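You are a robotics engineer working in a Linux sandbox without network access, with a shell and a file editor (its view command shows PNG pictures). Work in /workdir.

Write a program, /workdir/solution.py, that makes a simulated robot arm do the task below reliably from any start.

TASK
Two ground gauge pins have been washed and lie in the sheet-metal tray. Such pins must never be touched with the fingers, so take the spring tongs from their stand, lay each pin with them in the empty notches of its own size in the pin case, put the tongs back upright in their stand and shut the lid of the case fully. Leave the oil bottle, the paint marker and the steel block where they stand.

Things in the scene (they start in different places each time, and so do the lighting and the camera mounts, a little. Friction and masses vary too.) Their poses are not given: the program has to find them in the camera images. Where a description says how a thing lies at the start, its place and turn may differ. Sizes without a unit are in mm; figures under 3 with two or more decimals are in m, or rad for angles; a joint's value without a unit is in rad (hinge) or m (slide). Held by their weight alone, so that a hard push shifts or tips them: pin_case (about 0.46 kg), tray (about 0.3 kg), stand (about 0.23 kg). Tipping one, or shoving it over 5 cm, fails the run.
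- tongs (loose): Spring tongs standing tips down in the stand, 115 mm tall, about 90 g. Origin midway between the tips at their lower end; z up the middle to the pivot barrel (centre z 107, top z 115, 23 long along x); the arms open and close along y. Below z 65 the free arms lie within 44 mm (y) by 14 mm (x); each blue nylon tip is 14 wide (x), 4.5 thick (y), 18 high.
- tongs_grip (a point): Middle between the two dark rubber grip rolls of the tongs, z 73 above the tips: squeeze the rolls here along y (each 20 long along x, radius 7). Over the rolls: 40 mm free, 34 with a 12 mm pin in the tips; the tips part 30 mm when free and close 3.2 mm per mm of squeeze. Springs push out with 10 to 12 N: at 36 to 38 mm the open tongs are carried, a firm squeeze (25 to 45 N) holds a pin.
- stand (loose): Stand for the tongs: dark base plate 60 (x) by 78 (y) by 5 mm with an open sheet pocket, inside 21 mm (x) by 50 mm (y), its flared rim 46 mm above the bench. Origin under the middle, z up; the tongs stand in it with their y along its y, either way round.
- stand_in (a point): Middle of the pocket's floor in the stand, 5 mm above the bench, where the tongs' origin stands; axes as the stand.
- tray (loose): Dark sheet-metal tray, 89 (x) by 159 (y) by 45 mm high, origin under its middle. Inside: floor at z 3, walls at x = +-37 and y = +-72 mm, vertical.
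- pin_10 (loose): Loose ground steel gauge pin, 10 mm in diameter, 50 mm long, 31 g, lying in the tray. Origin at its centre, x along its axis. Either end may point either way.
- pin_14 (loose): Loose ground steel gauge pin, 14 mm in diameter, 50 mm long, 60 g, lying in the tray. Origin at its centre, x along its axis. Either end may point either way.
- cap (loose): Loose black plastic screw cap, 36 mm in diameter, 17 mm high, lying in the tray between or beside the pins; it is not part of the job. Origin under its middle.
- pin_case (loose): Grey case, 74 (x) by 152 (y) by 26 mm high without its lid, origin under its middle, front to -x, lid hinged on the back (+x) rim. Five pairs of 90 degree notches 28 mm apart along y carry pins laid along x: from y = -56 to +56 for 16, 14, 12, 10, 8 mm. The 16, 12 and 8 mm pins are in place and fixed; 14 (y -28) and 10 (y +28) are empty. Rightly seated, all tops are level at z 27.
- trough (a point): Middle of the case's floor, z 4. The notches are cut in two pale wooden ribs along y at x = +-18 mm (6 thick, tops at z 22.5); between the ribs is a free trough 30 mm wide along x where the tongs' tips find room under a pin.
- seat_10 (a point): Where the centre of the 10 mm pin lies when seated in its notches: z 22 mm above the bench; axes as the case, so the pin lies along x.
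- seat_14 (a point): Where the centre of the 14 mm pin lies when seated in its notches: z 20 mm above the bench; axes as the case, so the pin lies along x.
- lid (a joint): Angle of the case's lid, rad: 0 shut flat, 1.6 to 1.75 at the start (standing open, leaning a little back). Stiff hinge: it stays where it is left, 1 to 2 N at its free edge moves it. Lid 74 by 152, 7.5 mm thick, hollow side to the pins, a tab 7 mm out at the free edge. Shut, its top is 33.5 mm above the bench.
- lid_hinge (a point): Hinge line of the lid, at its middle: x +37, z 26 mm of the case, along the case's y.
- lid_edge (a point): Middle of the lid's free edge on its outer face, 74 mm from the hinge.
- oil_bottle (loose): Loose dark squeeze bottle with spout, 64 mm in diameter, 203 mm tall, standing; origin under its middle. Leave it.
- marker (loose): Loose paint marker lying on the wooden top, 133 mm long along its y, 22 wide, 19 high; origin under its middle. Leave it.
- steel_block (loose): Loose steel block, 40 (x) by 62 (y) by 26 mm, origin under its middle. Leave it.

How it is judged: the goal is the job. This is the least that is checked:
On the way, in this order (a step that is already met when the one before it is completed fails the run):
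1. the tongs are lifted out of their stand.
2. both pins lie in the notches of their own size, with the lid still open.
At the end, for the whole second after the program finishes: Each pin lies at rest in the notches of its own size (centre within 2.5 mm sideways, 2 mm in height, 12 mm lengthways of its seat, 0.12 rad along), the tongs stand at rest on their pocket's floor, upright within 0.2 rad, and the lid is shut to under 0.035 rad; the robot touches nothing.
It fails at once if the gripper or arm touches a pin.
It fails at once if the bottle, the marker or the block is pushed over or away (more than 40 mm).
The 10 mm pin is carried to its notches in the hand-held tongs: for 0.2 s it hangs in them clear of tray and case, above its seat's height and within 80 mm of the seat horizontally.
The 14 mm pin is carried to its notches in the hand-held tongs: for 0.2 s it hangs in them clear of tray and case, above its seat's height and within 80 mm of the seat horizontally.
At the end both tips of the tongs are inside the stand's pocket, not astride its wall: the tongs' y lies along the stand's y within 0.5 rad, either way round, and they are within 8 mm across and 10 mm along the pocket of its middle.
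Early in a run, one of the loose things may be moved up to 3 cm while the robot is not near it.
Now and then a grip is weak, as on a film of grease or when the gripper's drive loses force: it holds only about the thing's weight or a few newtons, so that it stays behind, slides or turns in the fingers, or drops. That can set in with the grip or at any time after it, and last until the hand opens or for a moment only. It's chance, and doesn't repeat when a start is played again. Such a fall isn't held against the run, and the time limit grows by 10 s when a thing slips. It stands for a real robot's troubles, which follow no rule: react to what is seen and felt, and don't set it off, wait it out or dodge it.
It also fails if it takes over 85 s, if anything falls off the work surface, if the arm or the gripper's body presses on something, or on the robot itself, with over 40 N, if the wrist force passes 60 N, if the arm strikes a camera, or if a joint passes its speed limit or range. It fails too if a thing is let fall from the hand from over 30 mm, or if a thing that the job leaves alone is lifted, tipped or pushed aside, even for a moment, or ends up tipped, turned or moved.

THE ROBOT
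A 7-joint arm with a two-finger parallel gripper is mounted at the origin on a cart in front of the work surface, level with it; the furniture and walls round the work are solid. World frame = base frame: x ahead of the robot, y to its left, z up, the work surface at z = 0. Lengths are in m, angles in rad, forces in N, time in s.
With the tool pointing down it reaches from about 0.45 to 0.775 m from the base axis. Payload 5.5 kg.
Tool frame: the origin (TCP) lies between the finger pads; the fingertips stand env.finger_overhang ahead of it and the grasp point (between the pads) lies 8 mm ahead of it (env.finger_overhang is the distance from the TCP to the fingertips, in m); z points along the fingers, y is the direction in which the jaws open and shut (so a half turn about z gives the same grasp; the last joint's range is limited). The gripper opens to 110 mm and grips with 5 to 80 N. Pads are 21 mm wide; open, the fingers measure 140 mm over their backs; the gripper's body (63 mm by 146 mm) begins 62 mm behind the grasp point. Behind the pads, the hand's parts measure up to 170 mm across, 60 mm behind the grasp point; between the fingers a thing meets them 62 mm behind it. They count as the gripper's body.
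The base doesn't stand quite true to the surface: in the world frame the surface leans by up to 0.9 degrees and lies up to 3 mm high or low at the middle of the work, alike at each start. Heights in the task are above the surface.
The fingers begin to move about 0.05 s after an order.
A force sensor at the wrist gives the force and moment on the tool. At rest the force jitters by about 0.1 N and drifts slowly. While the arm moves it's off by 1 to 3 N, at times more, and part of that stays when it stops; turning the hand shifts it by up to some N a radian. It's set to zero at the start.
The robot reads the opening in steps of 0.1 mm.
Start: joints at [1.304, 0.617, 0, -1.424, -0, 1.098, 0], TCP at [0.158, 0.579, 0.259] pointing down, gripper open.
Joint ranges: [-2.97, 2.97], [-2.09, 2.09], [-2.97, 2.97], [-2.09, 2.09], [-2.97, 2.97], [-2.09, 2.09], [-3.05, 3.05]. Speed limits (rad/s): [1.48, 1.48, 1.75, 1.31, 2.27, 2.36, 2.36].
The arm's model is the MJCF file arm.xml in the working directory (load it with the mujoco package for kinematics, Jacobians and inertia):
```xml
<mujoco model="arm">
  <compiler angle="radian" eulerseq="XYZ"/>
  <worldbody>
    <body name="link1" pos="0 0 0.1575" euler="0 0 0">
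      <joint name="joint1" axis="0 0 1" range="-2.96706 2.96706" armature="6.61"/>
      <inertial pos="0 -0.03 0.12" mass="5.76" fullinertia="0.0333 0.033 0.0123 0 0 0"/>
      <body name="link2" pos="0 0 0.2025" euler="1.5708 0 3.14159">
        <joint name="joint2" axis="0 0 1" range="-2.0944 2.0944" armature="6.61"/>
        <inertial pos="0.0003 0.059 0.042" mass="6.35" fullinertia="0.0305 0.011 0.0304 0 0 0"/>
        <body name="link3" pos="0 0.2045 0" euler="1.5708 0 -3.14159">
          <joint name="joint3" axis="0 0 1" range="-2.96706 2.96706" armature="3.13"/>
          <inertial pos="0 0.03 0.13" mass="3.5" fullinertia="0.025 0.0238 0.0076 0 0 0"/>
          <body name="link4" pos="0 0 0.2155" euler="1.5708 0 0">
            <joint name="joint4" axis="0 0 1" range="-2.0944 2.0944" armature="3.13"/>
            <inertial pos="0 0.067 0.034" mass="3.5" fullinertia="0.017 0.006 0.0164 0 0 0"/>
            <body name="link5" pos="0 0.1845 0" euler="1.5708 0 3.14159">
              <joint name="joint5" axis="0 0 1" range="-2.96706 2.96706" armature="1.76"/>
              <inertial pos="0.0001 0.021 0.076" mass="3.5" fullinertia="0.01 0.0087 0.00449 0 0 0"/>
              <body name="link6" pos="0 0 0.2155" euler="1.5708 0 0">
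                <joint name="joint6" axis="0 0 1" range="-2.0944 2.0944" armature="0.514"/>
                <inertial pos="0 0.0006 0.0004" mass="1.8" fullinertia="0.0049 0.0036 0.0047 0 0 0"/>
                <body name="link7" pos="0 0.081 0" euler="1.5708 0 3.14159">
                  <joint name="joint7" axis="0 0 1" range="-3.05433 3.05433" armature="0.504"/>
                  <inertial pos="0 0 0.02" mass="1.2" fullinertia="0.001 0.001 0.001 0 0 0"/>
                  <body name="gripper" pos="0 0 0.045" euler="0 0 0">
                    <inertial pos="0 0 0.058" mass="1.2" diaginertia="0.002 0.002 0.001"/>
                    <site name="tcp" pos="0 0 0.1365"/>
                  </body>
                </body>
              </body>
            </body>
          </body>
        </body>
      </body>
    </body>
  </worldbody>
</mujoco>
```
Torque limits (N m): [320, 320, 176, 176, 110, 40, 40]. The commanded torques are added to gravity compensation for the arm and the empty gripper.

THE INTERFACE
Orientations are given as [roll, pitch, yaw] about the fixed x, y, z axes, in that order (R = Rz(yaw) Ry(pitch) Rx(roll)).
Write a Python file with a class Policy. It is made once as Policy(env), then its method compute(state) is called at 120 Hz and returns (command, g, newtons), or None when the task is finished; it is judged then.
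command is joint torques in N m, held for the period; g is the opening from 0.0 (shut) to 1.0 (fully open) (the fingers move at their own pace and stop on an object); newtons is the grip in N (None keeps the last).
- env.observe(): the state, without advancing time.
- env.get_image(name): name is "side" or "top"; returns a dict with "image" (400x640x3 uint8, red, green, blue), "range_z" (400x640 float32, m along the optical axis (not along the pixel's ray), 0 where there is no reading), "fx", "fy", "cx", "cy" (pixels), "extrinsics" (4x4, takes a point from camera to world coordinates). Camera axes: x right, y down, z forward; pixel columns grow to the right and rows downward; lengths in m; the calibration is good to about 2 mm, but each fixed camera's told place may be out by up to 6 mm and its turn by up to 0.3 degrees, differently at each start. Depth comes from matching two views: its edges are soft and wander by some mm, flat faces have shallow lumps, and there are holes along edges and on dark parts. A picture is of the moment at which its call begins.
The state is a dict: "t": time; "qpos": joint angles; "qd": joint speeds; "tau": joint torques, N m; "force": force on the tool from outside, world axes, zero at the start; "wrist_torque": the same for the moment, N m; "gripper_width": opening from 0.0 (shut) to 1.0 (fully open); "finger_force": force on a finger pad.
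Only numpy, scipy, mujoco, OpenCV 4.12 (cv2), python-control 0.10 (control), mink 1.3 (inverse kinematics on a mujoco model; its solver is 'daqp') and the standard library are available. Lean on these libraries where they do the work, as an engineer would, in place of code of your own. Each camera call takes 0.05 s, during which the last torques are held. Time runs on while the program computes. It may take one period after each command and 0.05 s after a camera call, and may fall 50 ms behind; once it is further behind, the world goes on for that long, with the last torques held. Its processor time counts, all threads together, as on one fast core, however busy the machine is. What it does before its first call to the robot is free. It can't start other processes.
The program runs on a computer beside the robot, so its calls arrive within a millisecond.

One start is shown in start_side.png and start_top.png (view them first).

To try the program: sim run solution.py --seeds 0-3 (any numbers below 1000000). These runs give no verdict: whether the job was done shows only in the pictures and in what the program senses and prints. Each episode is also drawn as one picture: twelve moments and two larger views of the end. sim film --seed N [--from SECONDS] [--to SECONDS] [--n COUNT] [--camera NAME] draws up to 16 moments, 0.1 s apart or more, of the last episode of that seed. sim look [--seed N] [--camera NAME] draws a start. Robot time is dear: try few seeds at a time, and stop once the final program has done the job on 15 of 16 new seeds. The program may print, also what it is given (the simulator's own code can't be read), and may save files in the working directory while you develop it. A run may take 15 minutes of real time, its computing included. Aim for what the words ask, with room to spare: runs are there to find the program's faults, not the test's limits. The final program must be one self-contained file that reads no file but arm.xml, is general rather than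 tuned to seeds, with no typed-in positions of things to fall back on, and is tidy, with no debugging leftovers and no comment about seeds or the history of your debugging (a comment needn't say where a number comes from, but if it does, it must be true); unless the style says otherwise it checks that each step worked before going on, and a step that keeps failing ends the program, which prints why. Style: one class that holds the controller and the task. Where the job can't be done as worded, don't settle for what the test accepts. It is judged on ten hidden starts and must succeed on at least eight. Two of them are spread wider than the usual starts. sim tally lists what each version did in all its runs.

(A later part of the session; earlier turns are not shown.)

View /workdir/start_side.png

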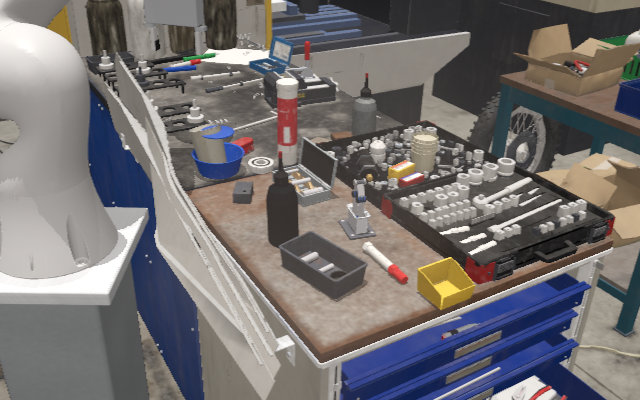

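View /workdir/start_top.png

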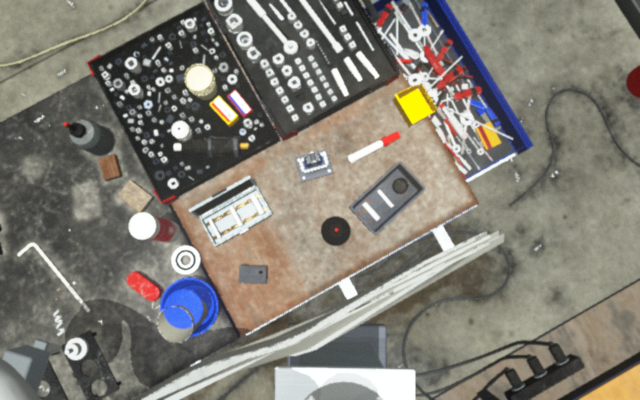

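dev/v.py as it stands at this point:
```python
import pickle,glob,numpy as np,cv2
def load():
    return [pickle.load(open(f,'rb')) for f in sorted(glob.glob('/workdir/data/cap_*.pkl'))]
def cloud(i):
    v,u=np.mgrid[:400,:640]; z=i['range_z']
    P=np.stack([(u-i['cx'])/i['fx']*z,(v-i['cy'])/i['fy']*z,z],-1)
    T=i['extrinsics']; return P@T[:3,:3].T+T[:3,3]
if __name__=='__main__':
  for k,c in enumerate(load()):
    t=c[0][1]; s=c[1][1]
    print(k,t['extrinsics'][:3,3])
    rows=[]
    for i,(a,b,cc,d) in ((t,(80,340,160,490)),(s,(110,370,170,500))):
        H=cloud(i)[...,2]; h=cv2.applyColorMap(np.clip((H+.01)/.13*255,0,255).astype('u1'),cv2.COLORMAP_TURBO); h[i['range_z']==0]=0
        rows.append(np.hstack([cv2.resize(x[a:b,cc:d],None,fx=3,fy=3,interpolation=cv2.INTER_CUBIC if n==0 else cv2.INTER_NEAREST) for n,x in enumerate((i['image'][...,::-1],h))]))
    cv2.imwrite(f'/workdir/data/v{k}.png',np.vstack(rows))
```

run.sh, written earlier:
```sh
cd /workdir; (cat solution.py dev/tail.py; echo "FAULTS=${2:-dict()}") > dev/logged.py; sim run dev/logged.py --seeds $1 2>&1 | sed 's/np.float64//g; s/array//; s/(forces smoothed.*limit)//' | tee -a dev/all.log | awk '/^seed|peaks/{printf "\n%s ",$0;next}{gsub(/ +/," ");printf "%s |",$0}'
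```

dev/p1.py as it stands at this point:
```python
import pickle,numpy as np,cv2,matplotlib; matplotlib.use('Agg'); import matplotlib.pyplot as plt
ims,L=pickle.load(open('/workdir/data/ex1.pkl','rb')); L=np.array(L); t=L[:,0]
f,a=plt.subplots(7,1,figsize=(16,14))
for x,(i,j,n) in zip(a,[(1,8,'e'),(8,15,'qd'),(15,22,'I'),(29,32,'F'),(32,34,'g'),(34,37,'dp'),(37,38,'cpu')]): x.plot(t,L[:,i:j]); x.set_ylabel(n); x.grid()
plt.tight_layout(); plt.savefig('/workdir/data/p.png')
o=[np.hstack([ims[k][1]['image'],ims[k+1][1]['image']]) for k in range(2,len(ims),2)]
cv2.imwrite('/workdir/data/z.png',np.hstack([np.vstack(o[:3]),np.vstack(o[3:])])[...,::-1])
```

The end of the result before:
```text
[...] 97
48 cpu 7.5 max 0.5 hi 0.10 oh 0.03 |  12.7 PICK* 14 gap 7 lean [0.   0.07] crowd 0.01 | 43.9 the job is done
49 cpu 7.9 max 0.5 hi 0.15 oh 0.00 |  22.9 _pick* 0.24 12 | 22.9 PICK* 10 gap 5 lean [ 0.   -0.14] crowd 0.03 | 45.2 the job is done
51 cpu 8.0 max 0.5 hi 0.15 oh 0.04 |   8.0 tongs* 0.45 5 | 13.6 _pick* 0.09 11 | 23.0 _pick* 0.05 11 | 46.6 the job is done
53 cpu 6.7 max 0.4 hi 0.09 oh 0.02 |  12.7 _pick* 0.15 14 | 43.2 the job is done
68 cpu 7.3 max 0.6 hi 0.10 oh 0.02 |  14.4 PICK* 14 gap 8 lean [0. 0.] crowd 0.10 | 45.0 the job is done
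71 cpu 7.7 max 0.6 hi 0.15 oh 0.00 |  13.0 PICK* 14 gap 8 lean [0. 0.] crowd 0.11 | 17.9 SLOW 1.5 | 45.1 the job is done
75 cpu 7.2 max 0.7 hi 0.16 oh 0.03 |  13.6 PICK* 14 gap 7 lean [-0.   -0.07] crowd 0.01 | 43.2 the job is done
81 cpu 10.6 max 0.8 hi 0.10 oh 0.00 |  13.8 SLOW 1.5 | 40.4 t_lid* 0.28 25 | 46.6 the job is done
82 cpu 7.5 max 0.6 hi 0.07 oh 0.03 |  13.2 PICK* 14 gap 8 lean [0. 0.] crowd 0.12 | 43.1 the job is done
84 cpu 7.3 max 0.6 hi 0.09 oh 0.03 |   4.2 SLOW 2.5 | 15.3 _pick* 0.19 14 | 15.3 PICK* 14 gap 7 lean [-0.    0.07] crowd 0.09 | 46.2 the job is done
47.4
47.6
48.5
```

```bash
cd /workdir && python - <<'E'
import sys; sys.path.insert(0,'dev')
from v import load
C=load(); print([(k,round(C[k][0][1]['extrinsics'][0,3],5)) for k in (49,50,51,52)])
E
cat > dev/tag.py <<'E'
class Policy:
    def __init__(s, env): print('%.5f'%env.get_image('top')['extrinsics'][0,3])
    def compute(s,st): return None
E
sim run dev/tag.py --seeds 400-403 | grep -vE peaks
```

```text
[(49, np.float64(0.39546)), (50, np.float64(0.39556)), (51, np.float64(0.40334)), (52, np.float64(0.41765))]
seed 400: ran (1.35 s)
  printed:
    0.40334
seed 401: ran (1.35 s)
  printed:
    0.41765
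seed 402: ran (1.35 s)
  printed:
    0.39546
seed 403: ran (1.35 s)
  printed:
    0.39556
4 run
```

```bash
cd /workdir && sh dev/run.sh 302,400,402
```

```text

seed 302: ran (52.1 s, 2.43 s of it while the program computed) 
  peaks : {'wrist_N': 7.4, 'joint_speed': 0.75}  printed: | 8.0 s z 3.1 | 14.4 s tips [-0.7 -0.8] | 14.4 s the tongs are in hand | 17.5 s tips [-0.8 0. ] | 19.3 s z -1.2 | 23.5 s tips [-0.6 -0.9] | 24.6 s z 0.8 | 25.8 s the 14 mm pin is laid | 27.9 s tips [-0.7 -0.6] | 29.7 s z -0.7 | 33.5 s tips [-0.4 -1.2] | 34.6 s z 1.2 | 35.8 s the 10 mm pin is laid | 39.5 s tips [-0.7 -0.7] | 41.2 s z -0.2 | 42.7 s the tongs are back in their stand | 50.8 s the lid is shut, its top felt at 33.6 mm | 50.8 s the job is done | tag 0.40298 |
seed 400: ran (57.56 s, 3.27 s of it while the program computed) 
  peaks : {'wrist_N': 10.33, 'joint_speed': 0.75}  printed: | 9.0 s z 1.0 | 15.5 s tips [0.2 0.1] | 15.5 s the tongs are in hand | 18.2 s tips [-0.1 0.3] | 20.0 s z -0.3 | 24.4 s tips None | 25.7 s z -0.0 | 26.8 s the 14 mm pin is laid | 29.9 s tips [-0.1 0.2] | 31.6 s z -0.3 | 36.4 s tips [ 0.9 -0.2] | 37.7 s z -0.2 | 38.9 s the 10 mm pin is laid | 44.6 s tips [0.1 0.1] | 46.3 s z -0.3 | 47.8 s the tongs are back in their stand | 56.3 s the lid is shut, its top felt at 33.8 mm | 56.3 s the job is done | tag 0.40334 |
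seed 402: ran (53.5 s, 3.21 s of it while the program computed) 
  peaks : {'wrist_N': 6.01, 'joint_speed': 0.75}  printed: | 8.6 s z 3.2 | 14.8 s tips [0.6 0.3] | 14.8 s the tongs are in hand | 19.4 s tips [-0.3 0.1] | 21.2 s z -0.4 | 24.9 s tips [ 0.8 -0.6] | 26.1 s z 0.7 | 27.2 s the 14 mm pin is laid | 29.2 s tips [0.4 0.3] | 31.0 s z -0.4 | 34.4 s tips [ 0.4 -0.2] | 35.6 s z 0.7 | 36.8 s the 10 mm pin is laid | 40.6 s tips [0.6 0.3] | 42.3 s z -0.3 | 43.8 s the tongs are back in their stand | 52.2 s the lid is shut, its top felt at 34.2 mm | 52.2 s the job is done | tag 0.39546 |
seed 302 drawn, picture: /workdir/pics/film_165_302.png 
seed 400 drawn, picture: /workdir/pics/film_165_400.png 
seed 402 drawn, picture: /workdir/pics/film_165_402.png 3 run |
```

```bash
cd /workdir && md5sum solution.py; for r in 500-507 508-515; do sim run solution.py --seeds $r 2>&1 | tee -a dev/final_b.log | sed 's/(forces smoothed.*limit)//' | awk '/^seed|peaks/{printf "\n%s ",$0;next}{gsub(/ +/," ");printf "%s |",$0}'; done; echo; sim tally | tail -7
```

```text
d0b074f7cd312e3a8fde8722f8347f8e  solution.py

seed 500: ran (55.88 s, 3.69 s of it while the program computed) 
  peaks : {'wrist_N': 5.36, 'joint_speed': 0.72}  printed: | 15.5 s the tongs are in hand | 26.4 s the 14 mm pin is laid | 38.7 s the 10 mm pin is laid | 46.3 s the tongs are back in their stand | 54.6 s the lid is shut, its top felt at 33.8 mm | 54.6 s the job is done |
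seed 501: ran (52.43 s, 2.85 s of it while the program computed) 
  peaks : {'wrist_N': 7.34, 'joint_speed': 0.75}  printed: | 15.6 s the tongs are in hand | 25.7 s the 14 mm pin is laid | 35.1 s the 10 mm pin is laid | 43.3 s the tongs are back in their stand | 51.1 s the lid is shut, its top felt at 33.0 mm | 51.1 s the job is done |
seed 502: ran (52.15 s, 2.41 s of it while the program computed) 
  peaks : {'wrist_N': 5.9, 'joint_speed': 0.75}  printed: | 15.0 s the tongs are in hand | 25.2 s the 14 mm pin is laid | 35.4 s the 10 mm pin is laid | 42.4 s the tongs are back in their stand | 50.9 s the lid is shut, its top felt at 33.2 mm | 50.9 s the job is done |
seed 503: ran (56.98 s, 3.66 s of it while the program computed) 
  peaks : {'wrist_N': 6.46, 'joint_speed': 0.75}  printed: | 16.4 s the tongs are in hand | 28.4 s the 14 mm pin is laid | 39.1 s the 10 mm pin is laid | 47.2 s the tongs are back in their stand | 55.7 s the lid is shut, its top felt at 32.9 mm | 55.7 s the job is done |
seed 504: ran (53.28 s, 3.39 s of it while the program computed) 
  peaks : {'wrist_N': 7.58, 'joint_speed': 0.75}  printed: | 14.7 s the tongs are in hand | 25.7 s the 14 mm pin is laid | 37.0 s the 10 mm pin is laid | 44.2 s the tongs are back in their stand | 52.0 s the lid is shut, its top felt at 33.2 mm | 52.0 s the job is done |
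seed 505: ran (52.02 s, 2.47 s of it while the program computed) 
  peaks : {'wrist_N': 6.76, 'joint_speed': 0.75}  printed: | 14.7 s the tongs are in hand | 24.6 s the 14 mm pin is laid | 35.4 s the 10 mm pin is laid | 42.7 s the tongs are back in their stand | 50.7 s the lid is shut, its top felt at 33.3 mm | 50.7 s the job is done |
seed 506: ran (50.08 s, 2.71 s of it while the program computed) 
  peaks : {'wrist_N': 6.79, 'joint_speed': 0.75}  printed: | 14.6 s the tongs are in hand | 24.8 s the 14 mm pin is laid | 34.9 s the 10 mm pin is laid | 41.5 s the tongs are back in their stand | 48.8 s the lid is shut, its top felt at 33.6 mm | 48.8 s the job is done |
seed 507: ran (53.26 s, 2.58 s of it while the program computed) 
  peaks : {'wrist_N': 6.91, 'joint_speed': 0.75}  printed: | 15.6 s the tongs are in hand | 25.6 s the 14 mm pin is laid | 36.2 s the 10 mm pin is laid | 43.5 s the tongs are back in their stand | 52.0 s the lid is shut, its top felt at 34.7 mm | 52.0 s the job is done |
seed 500 drawn, picture: /workdir/pics/film_173_500.png 
seed 501 drawn, picture: /workdir/pics/film_173_501.png 
seed 502 drawn, picture: /workdir/pics/film_173_502.png 
seed 503 drawn, picture: /workdir/pics/film_173_503.png 
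seed 504 drawn, picture: /workdir/pics/film_173_504.png 
seed 505 drawn, picture: /workdir/pics/film_173_505.png 
seed 506 drawn, picture: /workdir/pics/film_173_506.png 
seed 507 drawn, picture: /workdir/pics/film_173_507.png 8 run |
seed 508: ran (53.38 s, 3.12 s of it while the program computed) 
  peaks : {'wrist_N': 6.33, 'joint_speed': 0.75}  printed: | 15.4 s the tongs are in hand | 25.5 s the 14 mm pin is laid | 36.3 s the 10 mm pin is laid | 43.9 s the tongs are back in their stand | 52.1 s the lid is shut, its top felt at 33.3 mm | 52.1 s the job is done |
seed 509: ran (51.1 s, 3.13 s of it while the program computed) 
  peaks : {'wrist_N': 6.68, 'joint_speed': 0.75}  printed: | 15.2 s the tongs are in hand | 25.4 s the 14 mm pin is laid | 34.8 s the 10 mm pin is laid | 41.8 s the tongs are back in their stand | 49.8 s the lid is shut, its top felt at 33.7 mm | 49.8 s the job is done |
seed 510: ran (55.71 s, 3.91 s of it while the program computed) 
  peaks : {'wrist_N': 6.09, 'joint_speed': 0.75}  printed: | 16.0 s the tongs are in hand | 26.8 s the 14 mm pin is laid | 39.1 s the 10 mm pin is laid | 46.2 s the tongs are back in their stand | 54.4 s the lid is shut, its top felt at 32.5 mm | 54.4 s the job is done |
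seed 511: ran (53.97 s, 3.98 s of it while the program computed) 
  peaks : {'wrist_N': 7.52, 'joint_speed': 0.75}  printed: | 17.1 s the tongs are in hand | 27.5 s the 14 mm pin is laid | 37.1 s the 10 mm pin is laid | 44.3 s the tongs are back in their stand | 52.7 s the lid is shut, its top felt at 33.3 mm | 52.7 s the job is done |
seed 512: ran (54.61 s, 1.83 s of it while the program computed) 
  peaks : {'wrist_N': 5.72, 'joint_speed': 0.75}  printed: | 14.5 s the tongs are in hand | 25.5 s the 14 mm pin is laid | 36.9 s the 10 mm pin is laid | 45.1 s the tongs are back in their stand | 53.3 s the lid is shut, its top felt at 33.4 mm | 53.3 s the job is done |
seed 513: ran (55.88 s, 3.16 s of it while the program computed) 
  peaks : {'wrist_N': 5.36, 'joint_speed': 0.75}  printed: | 15.4 s the tongs are in hand | 27.2 s the 14 mm pin is laid | 39.5 s the 10 mm pin is laid | 46.3 s the tongs are back in their stand | 54.6 s the lid is shut, its top felt at 32.8 mm | 54.6 s the job is done |
seed 514: ran (50.01 s, 2.42 s of it while the program computed) 
  peaks : {'wrist_N': 6.01, 'joint_speed': 0.75}  printed: | 15.1 s the tongs are in hand | 25.1 s the 14 mm pin is laid | 34.2 s the 10 mm pin is laid | 40.5 s the tongs are back in their stand | 48.7 s the lid is shut, its top felt at 33.4 mm | 48.7 s the job is done |
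seed 515: ran (52.78 s, 2.12 s of it while the program computed) 
  peaks : {'wrist_N': 8.21, 'joint_speed': 0.75}  printed: | 15.4 s the tongs are in hand | 25.1 s the 14 mm pin is laid | 35.3 s the 10 mm pin is laid | 42.9 s the tongs are back in their stand | 51.5 s the lid is shut, its top felt at 33.4 mm | 51.5 s the job is done |
seed 508 drawn, picture: /workdir/pics/film_181_508.png 
seed 509 drawn, picture: /workdir/pics/film_181_509.png 
seed 510 drawn, picture: /workdir/pics/film_181_510.png 
seed 511 drawn, picture: /workdir/pics/film_181_511.png 
seed 512 drawn, picture: /workdir/pics/film_181_512.png 
seed 513 drawn, picture: /workdir/pics/film_181_513.png 
seed 514 drawn, picture: /workdir/pics/film_181_514.png 
seed 515 drawn, picture: /workdir/pics/film_181_515.png 8 run |
version 11, solution.py: 16 runs, on seeds 200-215; peak wrist force 10 N, highest fall 6 mm, largest shift of a thing to be left alone 1 mm
version 12, dev/logged.py: 1 runs, on seeds 210; peak wrist force 6 N, highest fall 0 mm, largest shift of a thing to be left alone 1 mm
version 13, dev/logged.py: 1 runs, on seeds 210; peak wrist force 10 N, highest fall 2 mm, largest shift of a thing to be left alone 1 mm
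version 14, solution.py: 8 runs, on seeds 300-307; peak wrist force 8 N, highest fall 7 mm, largest shift of a thing to be left alone 1 mm
version 15, dev/tag.py: 4 runs, on seeds 400-403; peak wrist force 0 N, highest fall 0 mm, largest shift of a thing to be left alone 1 mm
version 16, dev/logged.py: 3 runs, on seeds 302,400,402; peak wrist force 10 N, highest fall 5 mm, largest shift of a thing to be left alone 1 mm
version 17, solution.py as it stands: 16 runs, on seeds 500-515; peak wrist force 8 N, highest fall 5 mm, largest shift of a thing to be left alone 1 mm
```

```bash
cd /workdir && python - <<'E'
import cv2,glob,numpy as np,re,subprocess
T=[]
for s in range(500,516):
    im=cv2.imread(glob.glob(f'pics/film_*_{s}.png')[0]); c=cv2.resize(im[790:1080,760:1120],None,fx=1.35,fy=1.35,interpolation=cv2.INTER_CUBIC)
    c=np.clip(c*1.4,0,255).astype('u1'); cv2.putText(c,str(s),(5,25),0,.8,(0,255,255),2); T.append(c)
cv2.imwrite('data/p.png',np.vstack([np.hstack(T[i:i+4]) for i in range(0,16,4)]))
log=open('dev/final_b.log').read(); T=[]
for s,t in zip(range(500,516),re.findall(r'([\d.]+) s  the 10 mm pin is laid',log)):
    o=subprocess.run(f'sim film --seed {s} --camera top --from {float(t)+1.6} --to {float(t)+2.2} --n 2',shell=True,capture_output=True,text=True).stdout
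    im=cv2.imread(re.search(r'/workdir/\S+png',o).group(0)); c=cv2.resize(im[110:380,760:1090],None,fx=1.5,fy=1.5,interpolation=cv2.INTER_CUBIC)
    cv2.putText(c,str(s),(5,25),0,.8,(0,255,255),2); T.append(c)
cv2.imwrite('data/z.png',np.vstack([np.hstack(T[i:i+4]) for i in range(0,16,4)]))
E
md5sum solution.py; sim tally | head -12 | cut -c1-60 >/dev/null
```

View /workdir/data/p.png

View /workdir/data/z.png

```text
d0b074f7cd312e3a8fde8722f8347f8e  solution.py
```

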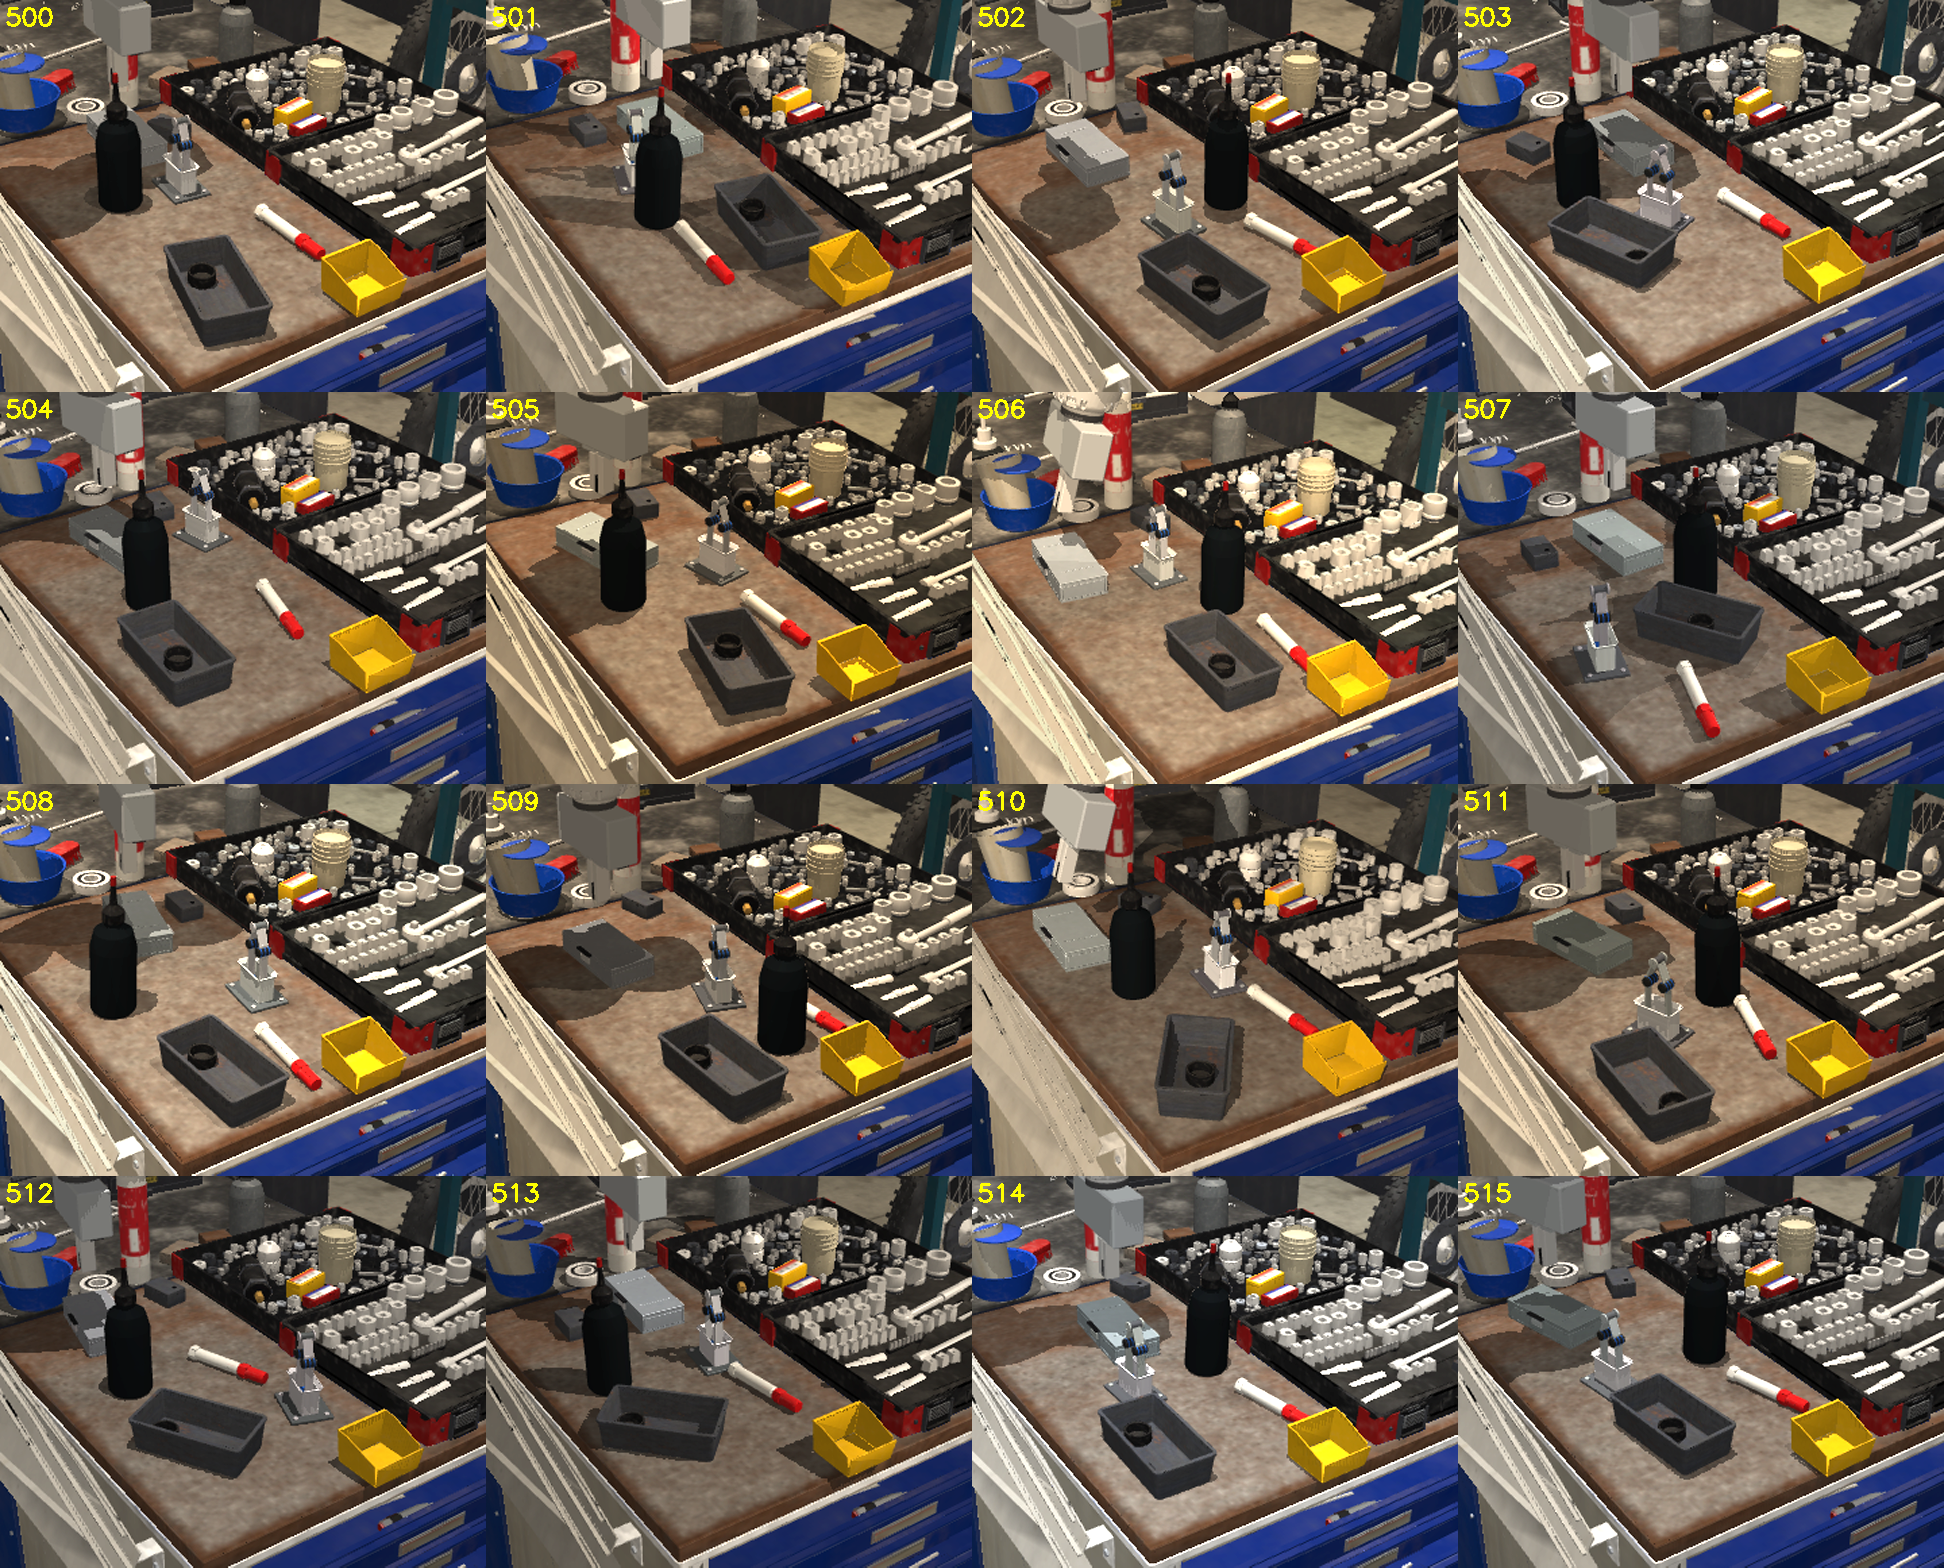

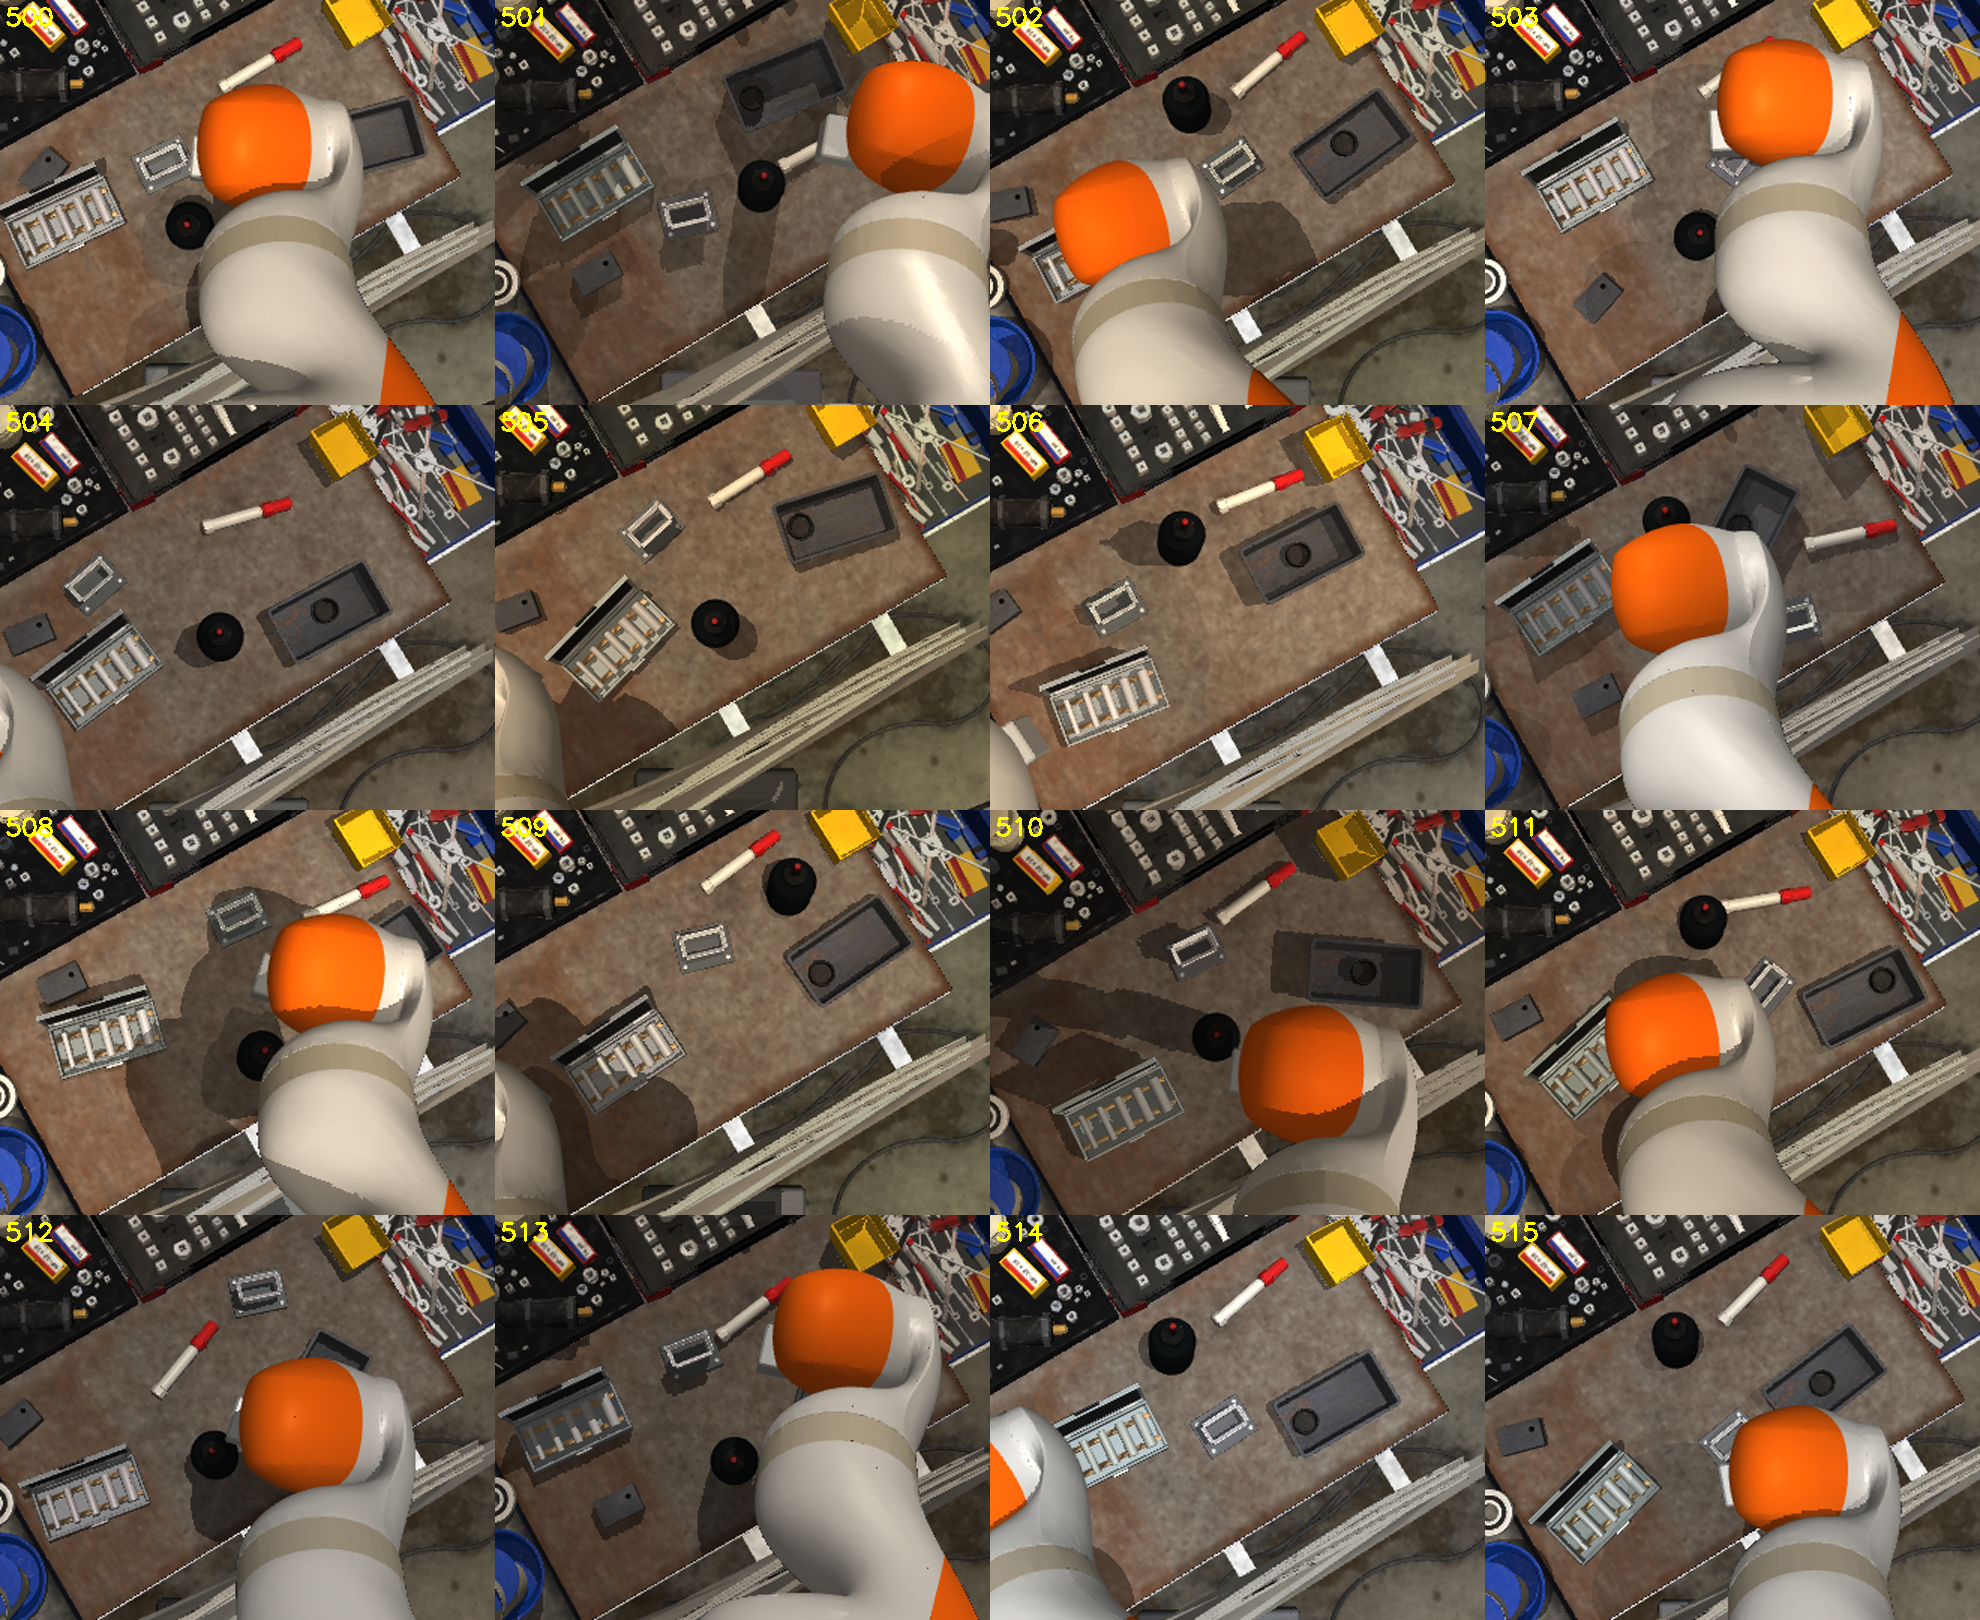

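```bash
cd /workdir && grep -nE '^seed [0-9]+: |INJECT|giving up' dev/all.log | tail -42 | cut -c1-130
```

```text
1:seed 8: ran (48.61 s, 4.17 s of it while the program computed)
35:     46.9 s  giving up: no pin is to be seen
37:seed 9: ran (52.76 s, 2.13 s of it while the program computed)
70:seed 10: ran (49.93 s, 3.03 s of it while the program computed)
101:seed 11: ran (52.83 s, 3.65 s of it while the program computed)
132:seed 12: ran (52.73 s, 3.04 s of it while the program computed)
165:seed 13: ran (51.08 s, 2.55 s of it while the program computed)
198:seed 14: ran (49.28 s, 2.99 s of it while the program computed)
231:seed 15: ran (49.09 s, 3.12 s of it while the program computed)
273:seed 9: ran (67.73 s, 3.66 s of it while the program computed)
279:     16.7 s  INJECT weak
303:seed 11: ran (72.13 s, 3.13 s of it while the program computed)
311:     20.8 s  INJECT weak
335:seed 14: ran (38.13 s, 2.12 s of it while the program computed)
343:     21.4 s  INJECT weak
356:     36.7 s  giving up: the tongs did not go into their pocket
358:seed 15: stopped at 10.39 s: the force at the wrist passed 60 N (10.39 s, 1.76 s of it while the program computed)
367:seed 8: ran (64.23 s, 4.34 s of it while the program computed)
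375:     22.2 s  INJECT weak
394:seed 12: ran (23.75 s, 3.25 s of it while the program computed)
400:     17.2 s  INJECT open
404:     22.2 s  giving up: the tongs are not in their stand
406:seed 14: ran (64.63 s, 3.87 s of it while the program computed)
415:     23.8 s  INJECT weak
434:seed 15: ran (61.48 s, 3.53 s of it while the program computed)
438:     14.6 s  INJECT open
465:seed 210: ran (37.18 s, 2.35 s of it while the program computed)
485:     35.9 s  giving up: the tongs met something above the floor
489:seed 210: ran (54.09 s, 3.27 s of it while the program computed)
513:seed 302: ran (52.1 s, 2.43 s of it while the program computed)
535:seed 400: ran (57.56 s, 3.27 s of it while the program computed)
557:seed 402: ran (53.5 s, 3.21 s of it while the program computed)
```

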